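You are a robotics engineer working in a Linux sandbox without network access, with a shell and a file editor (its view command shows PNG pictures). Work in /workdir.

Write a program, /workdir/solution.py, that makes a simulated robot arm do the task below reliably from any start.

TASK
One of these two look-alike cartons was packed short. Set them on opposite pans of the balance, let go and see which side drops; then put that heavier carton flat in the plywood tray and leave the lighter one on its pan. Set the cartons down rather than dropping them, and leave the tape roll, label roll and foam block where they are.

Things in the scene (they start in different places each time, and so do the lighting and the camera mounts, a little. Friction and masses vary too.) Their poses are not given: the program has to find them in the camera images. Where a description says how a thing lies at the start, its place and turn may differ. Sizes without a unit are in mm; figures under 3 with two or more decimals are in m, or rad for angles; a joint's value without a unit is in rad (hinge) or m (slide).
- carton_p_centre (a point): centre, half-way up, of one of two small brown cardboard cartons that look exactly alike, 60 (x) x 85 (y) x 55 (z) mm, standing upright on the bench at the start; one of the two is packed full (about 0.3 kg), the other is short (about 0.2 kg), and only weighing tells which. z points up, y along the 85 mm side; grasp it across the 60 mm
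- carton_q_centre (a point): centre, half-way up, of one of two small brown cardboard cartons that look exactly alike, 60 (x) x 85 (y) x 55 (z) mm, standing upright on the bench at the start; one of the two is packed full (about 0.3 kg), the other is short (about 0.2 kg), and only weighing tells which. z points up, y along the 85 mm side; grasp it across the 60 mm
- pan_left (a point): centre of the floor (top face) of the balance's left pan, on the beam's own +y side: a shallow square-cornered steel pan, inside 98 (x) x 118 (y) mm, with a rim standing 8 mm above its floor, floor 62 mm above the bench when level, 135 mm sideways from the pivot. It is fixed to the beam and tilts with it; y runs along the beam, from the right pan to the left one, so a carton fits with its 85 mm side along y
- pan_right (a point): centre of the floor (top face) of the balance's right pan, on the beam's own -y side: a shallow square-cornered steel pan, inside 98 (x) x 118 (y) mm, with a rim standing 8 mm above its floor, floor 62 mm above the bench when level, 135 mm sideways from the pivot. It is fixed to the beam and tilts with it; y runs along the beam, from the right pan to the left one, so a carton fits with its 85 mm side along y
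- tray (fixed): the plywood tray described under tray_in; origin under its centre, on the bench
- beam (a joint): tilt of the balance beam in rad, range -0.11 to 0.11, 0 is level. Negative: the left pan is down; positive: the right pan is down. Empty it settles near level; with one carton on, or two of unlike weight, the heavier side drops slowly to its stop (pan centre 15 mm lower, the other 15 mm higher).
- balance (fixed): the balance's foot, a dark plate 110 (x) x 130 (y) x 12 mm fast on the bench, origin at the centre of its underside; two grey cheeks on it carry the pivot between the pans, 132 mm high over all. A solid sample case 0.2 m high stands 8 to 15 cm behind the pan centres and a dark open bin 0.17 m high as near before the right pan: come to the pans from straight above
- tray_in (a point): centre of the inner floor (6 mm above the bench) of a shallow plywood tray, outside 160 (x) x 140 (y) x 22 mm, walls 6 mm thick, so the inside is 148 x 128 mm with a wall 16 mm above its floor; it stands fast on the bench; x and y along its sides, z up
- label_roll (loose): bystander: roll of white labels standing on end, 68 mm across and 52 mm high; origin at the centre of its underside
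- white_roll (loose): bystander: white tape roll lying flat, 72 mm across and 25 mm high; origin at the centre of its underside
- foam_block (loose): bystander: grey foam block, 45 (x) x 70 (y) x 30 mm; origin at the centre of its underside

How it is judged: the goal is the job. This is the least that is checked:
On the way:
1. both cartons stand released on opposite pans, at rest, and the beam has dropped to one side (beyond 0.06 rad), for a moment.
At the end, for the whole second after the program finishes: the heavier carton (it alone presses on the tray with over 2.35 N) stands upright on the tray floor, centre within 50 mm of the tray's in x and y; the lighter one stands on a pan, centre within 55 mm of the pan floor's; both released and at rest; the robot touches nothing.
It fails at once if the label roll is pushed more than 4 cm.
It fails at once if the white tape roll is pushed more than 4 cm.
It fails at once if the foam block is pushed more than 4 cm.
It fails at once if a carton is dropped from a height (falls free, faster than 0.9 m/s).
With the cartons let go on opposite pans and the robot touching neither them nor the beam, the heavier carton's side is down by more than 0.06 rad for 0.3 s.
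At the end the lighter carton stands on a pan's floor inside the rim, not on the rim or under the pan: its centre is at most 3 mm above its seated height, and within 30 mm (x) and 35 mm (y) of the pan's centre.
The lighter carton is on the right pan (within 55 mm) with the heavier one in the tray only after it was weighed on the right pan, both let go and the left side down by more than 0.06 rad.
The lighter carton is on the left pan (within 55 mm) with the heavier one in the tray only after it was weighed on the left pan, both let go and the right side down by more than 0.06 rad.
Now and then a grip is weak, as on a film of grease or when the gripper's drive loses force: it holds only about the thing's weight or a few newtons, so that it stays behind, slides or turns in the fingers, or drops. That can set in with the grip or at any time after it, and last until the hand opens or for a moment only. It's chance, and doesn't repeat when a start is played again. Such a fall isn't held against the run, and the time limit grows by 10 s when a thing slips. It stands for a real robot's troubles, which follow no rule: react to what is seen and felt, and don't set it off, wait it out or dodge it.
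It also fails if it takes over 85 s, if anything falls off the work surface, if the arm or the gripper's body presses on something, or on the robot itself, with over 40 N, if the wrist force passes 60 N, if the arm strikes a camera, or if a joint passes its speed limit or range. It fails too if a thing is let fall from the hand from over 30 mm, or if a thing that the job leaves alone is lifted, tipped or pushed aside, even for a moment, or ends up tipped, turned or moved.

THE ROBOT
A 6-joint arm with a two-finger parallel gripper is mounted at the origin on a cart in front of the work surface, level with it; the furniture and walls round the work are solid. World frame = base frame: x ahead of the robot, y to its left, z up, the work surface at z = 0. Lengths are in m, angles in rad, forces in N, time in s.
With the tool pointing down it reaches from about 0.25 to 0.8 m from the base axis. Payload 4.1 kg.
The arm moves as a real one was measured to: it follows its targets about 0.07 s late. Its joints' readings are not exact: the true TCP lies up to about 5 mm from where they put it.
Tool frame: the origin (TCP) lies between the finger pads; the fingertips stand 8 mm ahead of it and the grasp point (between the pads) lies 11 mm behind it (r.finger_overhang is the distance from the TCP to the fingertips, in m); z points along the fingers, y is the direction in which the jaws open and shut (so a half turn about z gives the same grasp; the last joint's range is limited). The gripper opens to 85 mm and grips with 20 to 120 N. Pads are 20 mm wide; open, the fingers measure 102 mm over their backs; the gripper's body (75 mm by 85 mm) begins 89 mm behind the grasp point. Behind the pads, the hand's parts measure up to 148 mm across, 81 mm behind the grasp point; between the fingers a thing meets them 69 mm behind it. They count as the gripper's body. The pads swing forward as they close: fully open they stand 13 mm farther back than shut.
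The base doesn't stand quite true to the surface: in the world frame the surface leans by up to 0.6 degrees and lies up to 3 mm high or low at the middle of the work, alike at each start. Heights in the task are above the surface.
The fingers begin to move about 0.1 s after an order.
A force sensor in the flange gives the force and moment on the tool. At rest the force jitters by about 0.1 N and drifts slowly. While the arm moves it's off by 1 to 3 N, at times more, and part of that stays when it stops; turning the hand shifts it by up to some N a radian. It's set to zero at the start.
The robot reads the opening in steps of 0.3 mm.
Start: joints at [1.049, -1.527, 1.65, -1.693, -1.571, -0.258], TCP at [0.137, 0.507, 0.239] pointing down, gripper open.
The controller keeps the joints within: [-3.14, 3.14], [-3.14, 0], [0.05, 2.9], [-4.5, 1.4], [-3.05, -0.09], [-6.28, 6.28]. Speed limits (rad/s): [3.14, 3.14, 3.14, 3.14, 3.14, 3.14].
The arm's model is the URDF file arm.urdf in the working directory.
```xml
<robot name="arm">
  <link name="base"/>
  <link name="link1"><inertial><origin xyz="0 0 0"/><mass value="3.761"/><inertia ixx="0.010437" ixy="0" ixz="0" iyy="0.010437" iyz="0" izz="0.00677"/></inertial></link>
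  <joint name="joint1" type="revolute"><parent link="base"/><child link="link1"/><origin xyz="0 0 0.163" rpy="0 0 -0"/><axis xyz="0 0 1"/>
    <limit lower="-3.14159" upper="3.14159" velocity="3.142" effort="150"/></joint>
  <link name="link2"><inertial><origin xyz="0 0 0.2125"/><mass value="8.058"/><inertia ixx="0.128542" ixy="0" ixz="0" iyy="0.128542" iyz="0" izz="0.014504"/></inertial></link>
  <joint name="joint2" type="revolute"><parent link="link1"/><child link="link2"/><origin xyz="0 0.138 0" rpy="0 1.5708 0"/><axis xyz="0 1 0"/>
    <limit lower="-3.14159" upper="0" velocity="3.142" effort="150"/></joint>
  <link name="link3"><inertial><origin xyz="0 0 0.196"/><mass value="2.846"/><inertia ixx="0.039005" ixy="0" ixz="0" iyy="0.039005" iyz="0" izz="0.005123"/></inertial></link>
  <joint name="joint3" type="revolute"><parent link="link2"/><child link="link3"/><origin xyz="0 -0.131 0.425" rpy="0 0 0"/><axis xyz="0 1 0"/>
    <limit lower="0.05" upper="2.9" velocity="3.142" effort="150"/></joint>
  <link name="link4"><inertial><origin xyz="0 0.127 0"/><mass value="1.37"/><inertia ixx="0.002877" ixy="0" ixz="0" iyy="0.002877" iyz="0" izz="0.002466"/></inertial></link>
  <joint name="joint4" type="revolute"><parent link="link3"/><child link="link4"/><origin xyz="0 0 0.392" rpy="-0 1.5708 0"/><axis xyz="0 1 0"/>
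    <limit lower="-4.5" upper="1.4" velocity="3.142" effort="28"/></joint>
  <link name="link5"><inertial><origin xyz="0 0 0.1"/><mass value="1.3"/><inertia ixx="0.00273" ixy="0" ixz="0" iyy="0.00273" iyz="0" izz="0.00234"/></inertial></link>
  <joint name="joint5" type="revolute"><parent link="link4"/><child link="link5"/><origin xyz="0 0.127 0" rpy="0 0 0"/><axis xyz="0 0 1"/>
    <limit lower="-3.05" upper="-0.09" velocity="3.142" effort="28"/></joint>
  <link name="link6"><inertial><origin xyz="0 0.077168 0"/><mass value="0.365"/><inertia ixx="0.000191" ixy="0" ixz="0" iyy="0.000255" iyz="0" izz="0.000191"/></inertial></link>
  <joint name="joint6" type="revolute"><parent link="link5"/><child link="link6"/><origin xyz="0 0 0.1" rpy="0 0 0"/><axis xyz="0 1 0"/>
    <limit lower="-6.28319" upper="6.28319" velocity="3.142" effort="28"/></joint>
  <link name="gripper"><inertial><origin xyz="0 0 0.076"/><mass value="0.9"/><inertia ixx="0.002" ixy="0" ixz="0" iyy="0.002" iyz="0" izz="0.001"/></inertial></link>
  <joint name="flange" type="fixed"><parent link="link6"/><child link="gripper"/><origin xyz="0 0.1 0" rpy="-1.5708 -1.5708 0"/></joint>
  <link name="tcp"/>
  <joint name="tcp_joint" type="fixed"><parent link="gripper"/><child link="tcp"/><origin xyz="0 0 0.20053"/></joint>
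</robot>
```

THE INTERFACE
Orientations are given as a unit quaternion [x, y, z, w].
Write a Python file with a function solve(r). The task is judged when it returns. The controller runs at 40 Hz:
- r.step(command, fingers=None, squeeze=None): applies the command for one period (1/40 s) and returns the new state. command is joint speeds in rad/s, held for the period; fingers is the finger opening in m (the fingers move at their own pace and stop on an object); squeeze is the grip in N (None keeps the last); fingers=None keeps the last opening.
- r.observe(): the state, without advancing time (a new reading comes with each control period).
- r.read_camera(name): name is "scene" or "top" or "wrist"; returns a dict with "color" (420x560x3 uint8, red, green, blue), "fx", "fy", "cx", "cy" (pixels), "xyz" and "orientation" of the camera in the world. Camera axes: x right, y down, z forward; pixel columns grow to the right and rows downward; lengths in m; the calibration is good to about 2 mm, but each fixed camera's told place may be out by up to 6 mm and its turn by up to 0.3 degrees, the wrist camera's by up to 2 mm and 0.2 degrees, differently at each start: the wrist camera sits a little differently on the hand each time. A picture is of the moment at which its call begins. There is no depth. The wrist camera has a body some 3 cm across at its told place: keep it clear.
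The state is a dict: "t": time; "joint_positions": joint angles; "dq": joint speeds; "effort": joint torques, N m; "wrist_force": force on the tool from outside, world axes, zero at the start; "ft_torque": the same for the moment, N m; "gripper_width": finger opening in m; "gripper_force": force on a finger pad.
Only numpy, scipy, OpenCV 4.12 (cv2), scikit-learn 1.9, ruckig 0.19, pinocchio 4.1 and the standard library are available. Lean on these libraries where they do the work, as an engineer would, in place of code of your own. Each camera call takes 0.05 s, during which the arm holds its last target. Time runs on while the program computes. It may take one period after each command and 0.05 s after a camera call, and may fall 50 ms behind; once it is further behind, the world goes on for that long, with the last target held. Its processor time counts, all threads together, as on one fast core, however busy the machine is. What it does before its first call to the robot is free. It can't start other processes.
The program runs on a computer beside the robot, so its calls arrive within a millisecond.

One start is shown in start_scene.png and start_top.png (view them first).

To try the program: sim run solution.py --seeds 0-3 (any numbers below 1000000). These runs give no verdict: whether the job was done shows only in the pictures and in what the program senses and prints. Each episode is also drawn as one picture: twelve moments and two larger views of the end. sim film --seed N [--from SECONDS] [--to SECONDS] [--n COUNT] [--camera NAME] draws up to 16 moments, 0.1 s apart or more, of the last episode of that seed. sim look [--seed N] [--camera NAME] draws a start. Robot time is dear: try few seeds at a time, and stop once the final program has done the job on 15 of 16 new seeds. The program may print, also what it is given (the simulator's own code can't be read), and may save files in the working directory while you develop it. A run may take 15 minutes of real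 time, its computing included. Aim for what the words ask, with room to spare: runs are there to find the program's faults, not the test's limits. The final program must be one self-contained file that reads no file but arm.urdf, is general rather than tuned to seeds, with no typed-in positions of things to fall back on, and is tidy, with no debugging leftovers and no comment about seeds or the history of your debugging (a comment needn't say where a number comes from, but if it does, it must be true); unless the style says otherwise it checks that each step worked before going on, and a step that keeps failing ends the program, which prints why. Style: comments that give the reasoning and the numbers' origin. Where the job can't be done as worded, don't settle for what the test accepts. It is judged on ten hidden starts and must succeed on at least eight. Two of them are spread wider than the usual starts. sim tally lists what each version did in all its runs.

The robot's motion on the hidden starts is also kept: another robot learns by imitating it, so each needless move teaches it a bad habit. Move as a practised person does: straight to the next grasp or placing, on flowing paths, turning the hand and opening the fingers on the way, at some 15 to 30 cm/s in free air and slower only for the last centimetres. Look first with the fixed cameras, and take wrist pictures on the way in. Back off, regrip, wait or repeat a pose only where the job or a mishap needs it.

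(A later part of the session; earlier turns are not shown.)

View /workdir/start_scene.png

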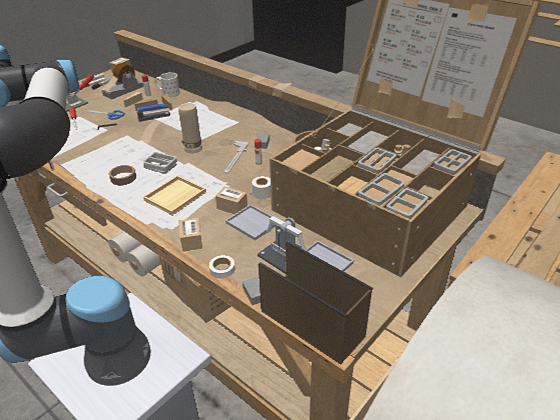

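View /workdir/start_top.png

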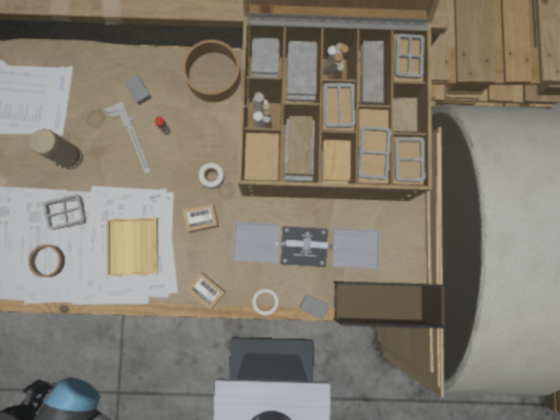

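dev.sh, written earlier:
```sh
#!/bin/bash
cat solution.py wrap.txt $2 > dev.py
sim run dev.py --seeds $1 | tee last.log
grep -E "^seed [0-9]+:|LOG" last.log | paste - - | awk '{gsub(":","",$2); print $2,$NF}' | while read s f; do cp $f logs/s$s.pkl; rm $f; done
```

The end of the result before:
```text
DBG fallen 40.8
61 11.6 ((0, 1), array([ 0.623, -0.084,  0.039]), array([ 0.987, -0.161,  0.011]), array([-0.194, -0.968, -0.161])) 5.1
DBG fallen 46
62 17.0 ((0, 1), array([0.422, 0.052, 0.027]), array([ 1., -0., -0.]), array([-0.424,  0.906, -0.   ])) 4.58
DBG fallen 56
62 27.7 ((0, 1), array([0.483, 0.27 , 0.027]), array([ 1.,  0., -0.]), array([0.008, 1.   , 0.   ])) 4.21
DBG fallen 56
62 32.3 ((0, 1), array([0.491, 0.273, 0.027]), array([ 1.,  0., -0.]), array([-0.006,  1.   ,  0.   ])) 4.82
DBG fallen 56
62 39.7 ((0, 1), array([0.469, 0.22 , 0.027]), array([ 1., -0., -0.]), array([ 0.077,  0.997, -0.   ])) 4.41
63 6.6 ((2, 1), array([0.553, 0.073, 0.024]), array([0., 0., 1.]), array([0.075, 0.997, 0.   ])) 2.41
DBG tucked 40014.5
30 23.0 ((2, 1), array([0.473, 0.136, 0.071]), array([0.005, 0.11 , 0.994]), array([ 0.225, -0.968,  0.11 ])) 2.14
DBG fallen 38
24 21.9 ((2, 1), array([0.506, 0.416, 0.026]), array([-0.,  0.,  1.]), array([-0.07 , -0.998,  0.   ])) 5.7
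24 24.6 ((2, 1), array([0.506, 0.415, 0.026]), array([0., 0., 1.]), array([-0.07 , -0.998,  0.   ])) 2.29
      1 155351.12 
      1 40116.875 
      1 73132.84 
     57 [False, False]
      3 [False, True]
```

```bash
cd /workdir && wc -l solution.py && sed -n 1,520p solution.py
```

```bash
cd /workdir && cat dev.sh wrap.txt drop.txt ed.py show.py; sim tally
```

```text
1475 solution.py
"""Weigh two cartons against each other and put the heavier one in the tray.

The top camera gives a first model of the bench: a set of boxes. Wrist pictures, taken on the way in
to each grasp and placing, sharpen it. Grasps and paths are checked against that model, and every
path is a sum of overlapping strokes, so the hand rounds its corners and takes corrections in stride.

Units are m, rad, N and s. A pose is a 4x4 matrix in the world unless said otherwise.
"""
import functools
import itertools
import operator
from collections import namedtuple

import cv2
import numpy as np
import pinocchio as pin
import ruckig
from scipy.spatial.transform import Rotation

cv2.setNumThreads(1)  # processor time counts over all threads, so more of them gain nothing

EX, EY, EZ = np.eye(3)
LEFT, RIGHT = 1, -1  # the pans, as the sign of their y on the beam
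IN_TRAY, ON_BENCH = "in the tray", "on the bench"  # the other places a carton is set down

# Sizes from the task. Arrays are half sizes.
CARTON = np.array([0.030, 0.0425, 0.0275])
FOOT = np.array([0.055, 0.065, 0.006])
TRAY = np.array([0.080, 0.070, 0.011])
FOAM = np.array([0.0225, 0.035, 0.015])
ROLLS = ((0.036, 0.025), (0.034, 0.052))  # radius and height of the tape roll and the label roll
TRAY_FLOOR = 0.006
PAN_ARM, PAN_FLOOR, PAN_RIM, BEAM_STOP, BALANCE_TOP = 0.135, 0.062, 0.070, 0.11, 0.132
PAN_INSIDE = np.array([0.049, 0.059])
CASE_TOP, BIN_TOP = 0.20, 0.17

# Sizes read off wrist pictures.
LABEL = (0.0213, 0.0322)  # on the top, its dark header toward +x
SIDE_LABEL = (0.020, 0.034)  # on the -x side, its header toward the top; the other faces are plain
PAN = (0.053, 0.063)
PAN_UNDER, PIVOT = 0.058, 0.112

DT = 1 / 40
CRUISE, TOP_SPEED = 0.27, 0.29  # m/s, of one stroke and of several together
PRESS, CREEP = 0.04, 0.016  # m/s, following a pan that gives, and onto something solid
SQUEEZE = 40.0  # over 10 times the full carton's weight
OPENINGS = (0.082, 0.072)  # the narrow one is for tight places: 6 mm a side round the carton
MARGIN, TIGHT = 0.020, 0.003  # clearance on the way, and the least at a grasp or placing
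TRIES = 5


class Failure(Exception):
    """The job cannot go on."""


class Mishap(Exception):
    """A step went wrong: the carton in question has to be looked for again."""


class WeakGrip(Exception):
    """The force on the pads has given way, but the carton is still between them."""


# ------------------------------------------------------------------------------------------ geometry

Box = namedtuple("Box", "pose half")


def frame(xyz=(0, 0, 0), turn=(0, 0, 0)):
    pose = np.eye(4)
    pose[:3, :3] = pin.exp3(np.array(turn, float))
    pose[:3, 3] = xyz
    return pose


def apply(pose, points):
    return points @ pose[:3, :3].T + pose[:3, 3]


def into(pose, points):
    return (points - pose[:3, 3]) @ pose[:3, :3]


def nudged(pose, step):
    """The pose shifted by step[:3] and turned about its own origin by step[3:6], in world axes."""
    out = frame(turn=step[3:6]) @ pose
    out[:3, 3] = pose[:3, 3] + step[:3]
    return out


def shifted(pose, offset):
    return frame(offset) @ pose


def block(pose, low, high):
    low, high = np.array(low), np.array(high)
    return Box(pose @ frame((low + high) / 2), (high - low) / 2)


def beam_frame(balance, tilt):
    """Where the balance's own frame goes when it is carried along with the beam."""
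    return balance @ frame(PIVOT * EZ, tilt * EX) @ frame(-PIVOT * EZ)


def pan_boxes(balance, tilt):
    beam = beam_frame(balance, tilt)
    return [block(beam @ frame(side * PAN_ARM * EY), (-PAN[0], -PAN[1], PAN_UNDER), (*PAN, PAN_RIM))
            for side in (LEFT, RIGHT)]


def balance_boxes(balance, tilt):
    beam = block(beam_frame(balance, tilt), (-0.009, -0.072, PAN_UNDER), (0.009, 0.072, PIVOT + 0.01))
    cheeks = block(balance, (-0.034, -0.022, 0), (0.034, 0.022, BALANCE_TOP))
    return [*pan_boxes(balance, tilt), beam, cheeks, Box(balance @ frame(FOOT[2] * EZ), FOOT)]


def gaps(poses, balls, boxes):
    """Least signed distance, per pose and box, of a body made of balls (x, y, z, radius)."""
    poses = np.reshape(poses, (-1, 4, 4))
    centres = np.c_[balls[:, :3], np.ones(len(balls))].T.astype(np.float32)
    out = np.empty((len(poses), len(boxes)))
    for k, (pose, half) in enumerate(boxes):
        local = (np.linalg.inv(pose)[:3] @ poses).astype(np.float32) @ centres
        over = np.abs(local) - half.astype(np.float32)[:, None]
        distance = np.sqrt((np.maximum(over, 0) ** 2).sum(1)) + np.minimum(over.max(1), 0)
        out[:, k] = (distance - balls[:, 3]).min(1)
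    return out


def fingertip(opening):
    """How far the fingertips stand ahead of the TCP: 8 mm shut, swinging back 13 mm when open."""
    return 0.008 - 0.013 * (opening / 0.085) ** 2.4


@functools.cache
def hand_balls(opening):
    """The hand as balls in the tool frame, sized to the widths the task gives for it."""
    jaw, tip = opening / 2, fingertip(opening)
    finger = [(x, jaw + 0.0045, tip - back, 0.005) for x in (0, 0.006) for back in np.arange(0.004, 0.05, 0.009)]
    finger += [(0.004, jaw + 0.007, tip - 0.056, 0.009), (0.003, jaw + 0.011, tip - 0.068, 0.012),
               (0.002, jaw + 0.018, -0.084, 0.013), (0.002, 0.060, -0.096, 0.014)]
    body = [(0.008, 0.012, -0.092, 0.013), (0.008, 0.034, -0.092, 0.013), (0.022, 0.020, -0.115, 0.016),
            (0, 0, -0.143, 0.043), (0, 0, -0.19, 0.043), (0, 0, -0.25, 0.05), (0, 0, -0.30, 0.07)]
    mirrored = {(sx * x, sy * y, z, r) for x, y, z, r in finger + body for sx in (1, -1) for sy in (1, -1)}
    camera = (0.075, 0.024, -0.181, 0.032)  # where the wrist camera is told to be, with room to spare
    return np.array([*sorted(mirrored), camera])


def carton_balls(pose):
    """Points round the carton's top and bottom: whatever it passes, passes one of these outlines."""
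    grid = itertools.product(np.linspace(-1, 1, 7), np.linspace(-1, 1, 9), (-1, 1))
    points = np.array([p for p in grid if max(abs(p[0]), abs(p[1])) == 1 or p[0] == 0 > p[2]]) * CARTON
    return np.c_[apply(pose, points), np.zeros(len(points))]


def hand_blockers(tool, opening):
    """Boxes round the parts of the hand that show in the wrist camera."""
    jaw, tip = opening / 2, fingertip(opening)
    parts = [block(tool, (-0.015, -0.075, -0.13), (0.015, 0.075, -0.103))]
    for side in (tool, tool @ frame(turn=np.pi * EZ)):
        parts += [block(side, (-0.0115, jaw, -0.09), (0.0115, jaw + 0.01, tip + 0.001)),
                  block(side, (-0.015, jaw - 0.004, -0.11), (0.015, jaw + 0.034, tip - 0.075))]
    return parts


# -------------------------------------------------------------------------------------------- vision

# An edge point has its place, the directions into the face and along the edge, the side it can be
# seen from, and the step in (brightness, greyness) expected on crossing it inward.
Edges = namedtuple("Edges", "point inward along facing contrast")
Fit = namedtuple("Fit", "step good seen")
GREY_INSIDE, YELLOW_INSIDE, CARDBOARD_INSIDE = (0.0, 1.0), (0.0, -1.0), (0.5, -0.7)


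def outline(centre, u, v, contrast, depth=0.0, pitch=0.005):
    """Edges of the rectangle centre +- u +- v; with a depth, the silhouette of a slab under it."""
    normal = np.cross(u, v) / np.linalg.norm(np.cross(u, v))
    rows = []
    for out, side in ((u, v), (-u, v), (v, u), (-v, u)):
        inward, along = -out / np.linalg.norm(out), side / np.linalg.norm(side)
        count = int(2 * np.linalg.norm(side) / pitch)
        for point in centre + out + np.outer(np.linspace(-0.88, 0.88, count), side):
            if depth:
                rows.append((point, inward, along, inward, contrast))
                rows.append((point - depth * normal, inward, along, -inward, contrast))
            else:
                rows.append((point, inward, along, normal, contrast))
    return Edges(*map(np.array, zip(*rows)))


def joined(*parts):
    return Edges(*map(np.concatenate, zip(*parts)))


def moved(edges, pose):
    directions = (d @ pose[:3, :3].T for d in edges[1:4])
    return Edges(apply(pose, edges.point), *directions, edges.contrast)


TOP_LABEL_EDGES = outline(CARTON[2] * EZ, LABEL[0] * EX, LABEL[1] * EY, GREY_INSIDE, pitch=0.003)
SIDE_LABEL_EDGES = outline(-CARTON[0] * EX - 0.0013 * EZ, SIDE_LABEL[0] * EZ, SIDE_LABEL[1] * EY, GREY_INSIDE)
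PAN_EDGES = joined(*(outline(side * PAN_ARM * EY + PAN_RIM * EZ, PAN[0] * EX, PAN[1] * EY, GREY_INSIDE,
                             PAN_RIM - PAN_UNDER, 0.008) for side in (LEFT, RIGHT)))
FOOT_EDGES = outline(2 * FOOT[2] * EZ, FOOT[0] * EX, FOOT[1] * EY, GREY_INSIDE, 2 * FOOT[2], 0.008)
FOAM_EDGES = outline(FOAM[2] * EZ, FOAM[0] * EX, FOAM[1] * EY, GREY_INSIDE, 2 * FOAM[2])
TRAY_EDGES = outline(2 * TRAY[2] * EZ, TRAY[0] * EX, TRAY[1] * EY, YELLOW_INSIDE, 2 * TRAY[2], 0.008)


@functools.cache
def face_edges(axis, sign):
    normal, u, v = np.roll(np.diag(CARTON), -axis, 0)
    edges = joined(outline(sign * normal, u, sign * v, CARDBOARD_INSIDE), TOP_LABEL_EDGES)
    return edges if (axis, sign) == (2, 1) else joined(edges, SIDE_LABEL_EDGES)


def up_face(pose):
    """The (axis, sign) of the carton's uppermost face; (2, 1) when it is upright."""
    axis = int(np.abs(pose[2, :3]).argmax())
    return axis, int(np.sign(pose[2, axis]))


def carton_edges(pose):
    """The outline of the uppermost face, which is the best lit, and the labels that tell its attitude."""
    return face_edges(*up_face(pose))


# How things look from above: a ground colour, the half size of the patch to compare, and shapes
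# painted on it in turn. The colours are rough RGB values from the top camera; matching is by
# normalised correlation, so only their contrasts matter.
Look = namedtuple("Look", "ground half shapes")
BENCH, PAPER, STEEL, CARDBOARD = (150, 130, 100), (180, 180, 180), (160, 165, 175), (185, 150, 105)


def patch(half_x, half_y, x=0.0, y=0.0):
    return lambda u, v: (np.abs(u - x) < half_x) & (np.abs(v - y) < half_y)


def ring(outer, inner):
    return lambda u, v: (np.hypot(u, v) < outer) & (np.hypot(u, v) > inner)


CARTON_LOOK = Look(BENCH, (0.03, 0.03), (
    (patch(*CARTON[:2]), CARDBOARD), (patch(*LABEL), (205, 205, 200)),
    (patch(0.005, LABEL[1], x=0.0163), (85, 85, 85)), (patch(0.007, 0.027, x=-0.0125), (110, 110, 110))))
PLAIN_SIDE_LOOK = Look(BENCH, (0.052, 0.052), ((patch(0.029, CARTON[1]), CARDBOARD),))
PLAIN_END_LOOK = Look(BENCH, (0.042, 0.042), ((patch(0.029, 0.029), CARDBOARD),))
BALANCE_LOOK = Look(BENCH, (0.11, 0.22), (
    (patch(*PAN, y=PAN_ARM), STEEL), (patch(*PAN, y=-PAN_ARM), STEEL),
    (patch(*FOOT[:2]), (80, 85, 95)), (patch(0.008, 0.06), PAPER)))
TRAY_LOOK = Look(PAPER, (0.1, 0.1), ((patch(*TRAY[:2]), (190, 165, 105)),))
FOAM_LOOK = Look(BENCH, (0.045, 0.045), ((patch(*FOAM[:2]), (130, 132, 132)),))
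ROLL_LOOKS = [Look(BENCH, (0.045, 0.045), ((ring(radius, hole), (200, 200, 200)),))
              for (radius, _), hole in zip(ROLLS, (0.026, 0.02))]


def channels(rgb):
    """Brightness and greyness (blue less red): steel, labels and paper are grey, all else brown."""
    return cv2.transform(np.asarray(rgb, np.float32), np.array([[1 / 3, 1 / 3, 1 / 3], [-1.5, 0, 1.5]]))


@functools.cache
def painted(look, yaw, cell):
    """The look as a plan view with the given cell size."""
    counts = [2 * int(half / cell) + 1 for half in look.half]
    x, y = np.meshgrid(*[(np.arange(2 * n) - n + 0.5) * cell / 2 for n in counts], indexing="ij")
    u, v = np.cos(yaw) * x + np.sin(yaw) * y, np.cos(yaw) * y - np.sin(yaw) * x
    image = np.full((*x.shape, 3), look.ground, np.float32)
    for inside, colour in look.shapes:
        image[inside(u, v)] = colour
    return channels(cv2.GaussianBlur(cv2.resize(image, counts[::-1], interpolation=cv2.INTER_AREA), (0, 0), 0.7))


def plan_grid(low, high, z, cell):
    x, y = np.meshgrid(*[np.arange(a, b, cell) for a, b in zip(low, high)], indexing="ij")
    return np.stack([x, y, np.full_like(x, z)], -1)


def peaks(scores, grid, yaws, count, apart):
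    """The best (pose, score) pairs in a stack of match maps, one map to a yaw, `apart` cells apart."""
    scores = np.array(scores)
    best = scores.max(0)
    border = (np.array(grid.shape[:2]) - best.shape) // 2
    found = []
    for _ in range(count):
        i, j = np.unravel_index(best.argmax(), best.shape)
        found.append((frame(grid[i + border[0], j + border[1]], yaws[scores[:, i, j].argmax()] * EZ), best[i, j]))
        cv2.circle(best, (int(j), int(i)), apart, float(best.min()), -1)
    return found


class View:
    """One picture.

    `shift` corrects the camera's told place, `blockers` are boxes in the way, and `grain` is the
    size in pixels of the finest detail to be trusted: more than 1 when motion smears the picture.
    """

    def __init__(self, shot, shift=0.0, blockers=(), grain=1.0):
        self.eye = np.asarray(shot["xyz"]) + shift
        self.axes = Rotation.from_quat(shot["orientation"]).as_matrix()
        self.focal = np.array([shot["fx"], shot["fy"]])
        self.centre = np.array([shot["cx"], shot["cy"]])
        self.image = cv2.GaussianBlur(channels(shot["color"]), (0, 0), 0.7 * grain)
        self.blockers, self.grain = list(blockers), grain

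    def pixels(self, points):
        local = (points - self.eye) @ self.axes
        return self.centre + self.focal * local[..., :2] / np.maximum(local[..., 2:], 1e-3)

    def sample(self, pixels):
        return cv2.remap(self.image, pixels.astype(np.float32), None, cv2.INTER_LINEAR,
                         borderMode=cv2.BORDER_REPLICATE)

    def plan(self, grid):
        return self.sample(self.pixels(grid))

    def sees(self, points, boxes=()):
        """Which points are in the picture with no box between them and the camera."""
        pixels = self.pixels(points)
        seen = np.all((pixels > 3) & (pixels < np.array(self.image.shape[1::-1]) - 4), -1)
        for pose, half in [*self.blockers, *boxes]:
            eye = into(pose, self.eye)
            ray = into(pose, points) - eye + 1e-9
            a, b = (-half - eye) / ray, (half - eye) / ray
            enter, leave = np.minimum(a, b).max(-1), np.maximum(a, b).min(-1)
            seen &= (enter > leave) | (enter > 0.995) | (leave < 0)
        return seen

    def find(self, look, region, z, cell, yaws, count=1):
        """Best matches of a look lying at height z within the region (low corner, high corner)."""
        grid = plan_grid(np.subtract(region[0], look.half), np.add(region[1], look.half), z, cell)
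        plan = self.plan(grid)
        scores = [cv2.matchTemplate(plan, painted(look, yaw, cell), cv2.TM_CCOEFF_NORMED) for yaw in yaws]
        return peaks(scores, grid, yaws, count, int(0.04 / cell))

    def fit(self, model, spread, search, boxes=()):
        """Fit model(step) -> Edges to the picture.

        `spread` is how far out each entry of the step may be. The entries listed in `search` are
        first tried on a grid; robust least squares then pulls the edges onto the picture's.
        Returns the step, the number of edge points that ended within a grain, and the number in view.
        """
        spread = np.array(spread, float)
        step = np.zeros(len(spread))
        for stage in range(4):
            edges = model(step)
            if stage < 2:  # later stages move by about a grain: what is seen and the slopes stay good
                use = ((self.eye - edges.point) * edges.facing).sum(1) > 0
                use[use] = self.sees(edges.point[use], boxes)
                if use.sum() < 12:
                    return Fit(step, 0, 0)
            point = edges.point[use]
            pixel = self.pixels(point)
            across = (self.pixels(point + 1e-3 * edges.along[use]) - pixel)[:, ::-1] * (1, -1)
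            inward = self.pixels(point + 1e-3 * edges.inward[use]) - pixel
            across *= (np.sign((across * inward).sum(1)) / (np.linalg.norm(across, axis=1) + 1e-9))[:, None]
            if stage < 2:
                probes = np.array([model(step + probe).point[use] for probe in 1e-4 * np.eye(len(step))])
                slope = 1e4 / self.grain * ((self.pixels(probes) - pixel) * across).sum(2).T
            if stage == 0:  # grid steps move the edges by 3.5 grains at most, well within the pull's reach
                counts = np.ceil(spread * np.percentile(np.abs(slope), 90, axis=0) / 3.5 - 0.5).astype(int)
                axes = [np.linspace(-s, s, 2 * n + 1) if n and k in search else [0.0]
                        for k, (s, n) in enumerate(zip(spread, counts))]
                trials = np.stack(np.meshgrid(*axes), -1).reshape(-1, len(step))
                offsets = np.rint(trials @ slope.T).astype(int)
                reach = np.abs(offsets).max() + 1
                gain = np.clip(self.rises(pixel, across, edges.contrast[use], reach), 0, 0.25)
                gain = cv2.blur(cv2.dilate(gain, np.ones((1, 3), np.uint8)), (3, 1))
                step = trials[gain[np.arange(len(gain)), offsets + reach].sum(1).argmax()]
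                continue
            rise = self.rises(pixel, across, edges.contrast[use], 4)
            peak = rise[:, 1:-1].argmax(1) + 1
            before, top, after = (rise[np.arange(len(rise)), peak + k] for k in (-1, 0, 1))
            found = (top > 0.06) & (top >= before) & (top >= after)
            error = peak - 4 + 0.5 * (before - after) / np.minimum(before - 2 * top + after, -1e-6)
            change = np.zeros(len(step))
            for scale in (2.0, 1.0, 0.6):
                weighted = slope.T * (found / (1 + ((error - slope @ change) / scale) ** 2))
                change = np.linalg.solve(weighted @ slope + np.diag(4 / spread ** 2),
                                         weighted @ error - 4 * step / spread ** 2)
            step = step + change
        good = found & (np.abs(error - slope @ change) < 1.0)
        return Fit(step, int(good.sum()), len(good))

    def rises(self, pixel, across, contrast, reach):
        """The expected contrast, as a share of the local brightness, at each offset across the edges."""
        offsets = self.grain * np.arange(-reach - 1, reach + 2)
        profile = self.sample(pixel[:, None] + offsets[:, None] * across[:, None])
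        value = (profile * contrast[:, None]).sum(2) / (profile[..., 0].mean(1, keepdims=True) + 20)
        return value[:, 2:] - value[:, :-2]

    def refine(self, edges, pose, slack, height=0.0, lean=0.0, turn=0.1, boxes=()):
        """Fit a rigid thing that may be out by `slack` sideways, `height` up, and so on."""
        spread = np.maximum((slack, slack, height, lean, lean, turn), 1e-4)
        fit = self.fit(lambda step: moved(edges, nudged(pose, step)), spread, (0, 1, 2, 5), boxes)
        return nudged(pose, fit.step), fit


def merit(fit):
    """Edge points found, less those that should have shown and did not."""
    return 2 * fit.good - fit.seen


def sound(fit, share=0.55, count=30):
    """A label alone makes 55% of a carton's edges: its outline may not show against plywood."""
    return fit.good >= max(share * fit.seen, count)


# -------------------------------------------------------------------------------------------- motion

DOWN = Rotation.from_rotvec(np.pi * EX)


def to_poses(stances):
    """A stance is (x, y, z, yaw, lean about x, lean about y). Strokes add up in these terms."""
    stances = np.atleast_2d(stances)
    turn = (Rotation.from_rotvec(np.c_[stances[:, 4:], np.zeros(len(stances))])
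            * Rotation.from_rotvec(stances[:, 3:4] * EZ) * DOWN)
    poses = np.tile(np.eye(4), (len(stances), 1, 1))
    poses[:, :3, :3], poses[:, :3, 3] = turn.as_matrix(), stances[:, :3]
    return poses


def to_stance(pose):
    """The yaw stays within half a turn of +y, which keeps the last joint well inside its range."""
    x, y, z = pose[:3, 2]
    lean = np.array([y, -x, 0]) * np.arctan2(np.hypot(x, y), -z) / max(np.hypot(x, y), 1e-9)
    heading = pin.exp3(-lean) @ pose[:3, 0]
    return np.r_[pose[:3, 3], np.pi / 2 + np.arctan2(-heading[0], heading[1]), lean[:2]]


def length(delta):
    """A turn of 1 rad counts as 0.19 m, so the hand turns at up to 1.5 rad/s."""
    return max(np.linalg.norm(delta[:3]), 0.19 * np.linalg.norm(delta[3:]))


@functools.cache
def progress(millimetres, speed):
    """Share of a rest-to-rest stroke done at each control period, with gentle acceleration."""
    ask, answer = ruckig.InputParameter(1), ruckig.Trajectory(1)
    ask.current_position, ask.target_position = [0.0], [millimetres / 1000]
    ask.max_velocity, ask.max_acceleration, ask.max_jerk = [speed], [1.1], [7.0]
    ruckig.Ruckig(1).calculate(ask, answer)
    times = np.linspace(0, answer.duration, int(np.ceil(answer.duration / DT)) + 1)
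    return np.array([answer.at_time(t)[0][0] for t in times]) * 1000 / millimetres


def stroke(delta, speed=CRUISE):
    return np.outer(progress(max(1, round(1000 * length(delta))), speed), delta)


def overlaid(path, move, start):
    """The path (stances, a period apart) with a stroke added from period `start` on."""
    periods = np.arange(max(len(path), start + len(move)))
    return path[np.minimum(periods, len(path) - 1)] + move[np.clip(periods - start, 0, len(move) - 1)]


def blend(waypoints, depart=0.03, arrive=0.03):
    """Strokes from waypoint to waypoint, each starting before the last has ended.

    The first `depart` and the last `arrive` metres stay straight, as do 0.03 of any other stroke.
    """
    path, start, spare = waypoints[0][None], 0, 0
    deltas = np.diff(waypoints, axis=0)
    for k, delta in enumerate(deltas):
        if length(delta) > 1e-4:
            move = stroke(delta)
            gone = length(delta) * move @ delta / (delta @ delta)
            start -= min(spare, np.searchsorted(gone, gone[-1] - (arrive if k == len(deltas) - 1 else 0.03)))
            path = overlaid(path, move, start)
            start, spare = start + len(move) - 1, np.count_nonzero(gone > (depart if k == 0 else 0.03))
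    return path


def paced(path):
    """The same path, slowed wherever its strokes add up to more than the top speed."""
    periods = np.maximum(1, np.linalg.norm(np.diff(path[:, :3], axis=0), axis=1) / (TOP_SPEED * DT))
    clock = np.r_[0, np.cumsum(periods)]
    return resampled(path, clock, np.linspace(0, clock[-1], int(np.ceil(clock[-1])) + 1))


def resampled(path, clock, times):
    return np.stack([np.interp(times, clock, axis) for axis in path.T], 1)


class Arm:
    """Plays a path of stances through inverse kinematics, and keeps watch while it does."""

    def __init__(self, robot):
        self.robot = robot
        self.model = pin.buildModelFromUrdf("arm.urdf")
        self.data = self.model.createData()
        self.tcp = self.model.getFrameId("tcp")
        self.state = robot.observe()
        self.target = np.array(self.state["joint_positions"])
        self.path = to_stance(self.forward(self.target))[None]
        self.fingers = None
        self.holding = self.firm = False
        self.last_held_at = None
        self.forces = [self.state["wrist_force"]]

    def forward(self, joints):
        pin.framesForwardKinematics(self.model, self.data, np.asarray(joints))
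        return self.data.oMf[self.tcp].homogeneous.copy()

    def inverse(self, pose, joints):
        for _ in range(2):
            now = self.forward(joints)
            error = np.r_[pose[:3, 3] - now[:3, 3], pin.log3(pose[:3, :3] @ now[:3, :3].T)]
            jacobian = pin.computeFrameJacobian(self.model, self.data, joints, self.tcp, pin.LOCAL_WORLD_ALIGNED)
            joints = joints + np.linalg.solve(jacobian, error)
        return joints

    def reaches(self, stance):
        """Whether the joints can get there within range, with the wrist joints high off the bench."""
        joints = self.target
        for pose in to_poses(np.linspace(self.path[0], stance, 7)[1:]):
            joints = self.inverse(pose, joints)
        hit = np.abs(self.forward(joints) - pose).max() < 2e-3
        room = np.minimum(joints - self.model.lowerPositionLimit, self.model.upperPositionLimit - joints)
```

```text
#!/bin/bash
cat solution.py wrap.txt $2 > dev.py
sim run dev.py --seeds $1 | tee last.log
grep -E "^seed [0-9]+:|LOG" last.log | paste - - | awk '{gsub(":","",$2); print $2,$NF}' | while read s f; do cp $f logs/s$s.pkl; rm $f; done

_solve = solve
def solve(r):
    import pickle, time, traceback
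    log, pics = [], []
    class R:
        def observe(s): return r.observe()
        def step(s, c, fingers=None, squeeze=None):
            if HOOK: fingers, squeeze = HOOK(log, fingers, squeeze)
            st = r.step(c, fingers=fingers, squeeze=squeeze); log.append((np.array(c), fingers, st)); return st
        def read_camera(s, n):
            st = r.observe(); c = r.read_camera(n); pics.append((n, c, st)); return c
    try: _solve(R())
    except Exception: print(traceback.format_exc())
    f = 'logs/%d.pkl' % time.time_ns(); pickle.dump((log, pics), open(f, 'wb')); print('LOG', f)
HOOK = None
def HOOK(log, fingers, squeeze, S={'n':0,'was':False,'t':0,'fired':0}):
    import os
    if not log: return fingers, squeeze
    hold = log[-1][2]['gripper_force']>20
    if hold and not S['was']: S['n']+=1; S['t']=len(log)
    S['was']=hold
    if 'plan' not in S: S['plan']=PLAN(); print('PLAN',S['plan'])
    if not S['fired'] and hold and S['n']==S['plan'][0] and len(log)-S['t']>=S['plan'][1]: S['fired']=len(log)
    if S['fired'] and len(log)-S['fired']<5: return 0.063, squeeze
    return fingers, squeeze
def PLAN():
    import random
    return random.choice([(1,random.randint(25,50)),(2,random.randint(35,95)),(2,random.randint(50,95)),(3,random.randint(25,70))])
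class Ed:
    def __init__(s,f='solution.py'): s.f=f; s.s=open(f).read()
    def rep(s,a,b):
        assert s.s.count(a)==1,(s.s.count(a),a); s.s=s.s.replace(a,b)
    def cut(s,a,b,new):
        i=s.s.index(a); j=s.s.index(b,i); s.s=s.s[:i]+new+s.s[j:]
    def save(s): open(s.f,'w').write(s.s)
import sys
from util import *
from ex1 import fk
np.set_printoptions(precision=3,suppress=True,linewidth=200)
log,pics=pickle.load(open(f'logs/s{sys.argv[1]}.pkl','rb'))
if len(sys.argv)>2:
    t0,t1=map(float,sys.argv[2:4]); k=int(sys.argv[4]) if len(sys.argv)>4 else 1
    for c,f,s in log[::k]:
        if t0<=s['t']<=t1: print('%.3f'%s['t'],fk(s['joint_positions']).translation.round(4),s['wrist_force'].round(1),s['ft_torque'].round(2),f,'%.4f'%s['gripper_width'],'%.1f'%s['gripper_force'])
ims=[]
for n,c,s in pics:
    im=c['color'].copy(); cv2.putText(im,'%.2f'%s['t'],(5,20),0,0.7,(255,0,0),2); ims.append(im)
ims=ims[:24]; ims+=[ims[0]*0]*(-len(ims)%4)
save('a.png',np.vstack([np.hstack(ims[i:i+4]) for i in range(0,len(ims),4)]))
version 1, cap.py: 4 runs, on seeds 0-3; peak wrist force 0 N, highest fall 0 mm, largest shift of a thing to be left alone 0 mm
version 2, cap.py: 20 runs, on seeds 4-23; peak wrist force 0 N, highest fall 0 mm, largest shift of a thing to be left alone 0 mm
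version 3, ex1.py: 1 runs, on seeds 0; peak wrist force 5 N, highest fall 0 mm, largest shift of a thing to be left alone 0 mm
version 4, cap.py: 36 runs, on seeds 24-59; peak wrist force 0 N, highest fall 0 mm, largest shift of a thing to be left alone 0 mm
version 5, dev.py: 2 runs, on seeds 24-25; peak wrist force 12 N, highest fall 2 mm, largest shift of a thing to be left alone 0 mm
version 6, dev.py: 4 runs, on seeds 24-27; peak wrist force 17 N, highest fall 2 mm, largest shift of a thing to be left alone 0 mm
version 7, dev.py: 4 runs, on seeds 30,38,41,55; peak wrist force 12 N, highest fall 1 mm, largest shift of a thing to be left alone 0 mm
version 8, dev.py: 1 runs, on seeds 30; peak wrist force 10 N, highest fall 1 mm, largest shift of a thing to be left alone 0 mm
version 9, dev.py: 4 runs, on seeds 60-63; peak wrist force 25 N, highest fall 54 mm, largest shift of a thing to be left alone 44 mm
The program as it stands hasn't run.
```

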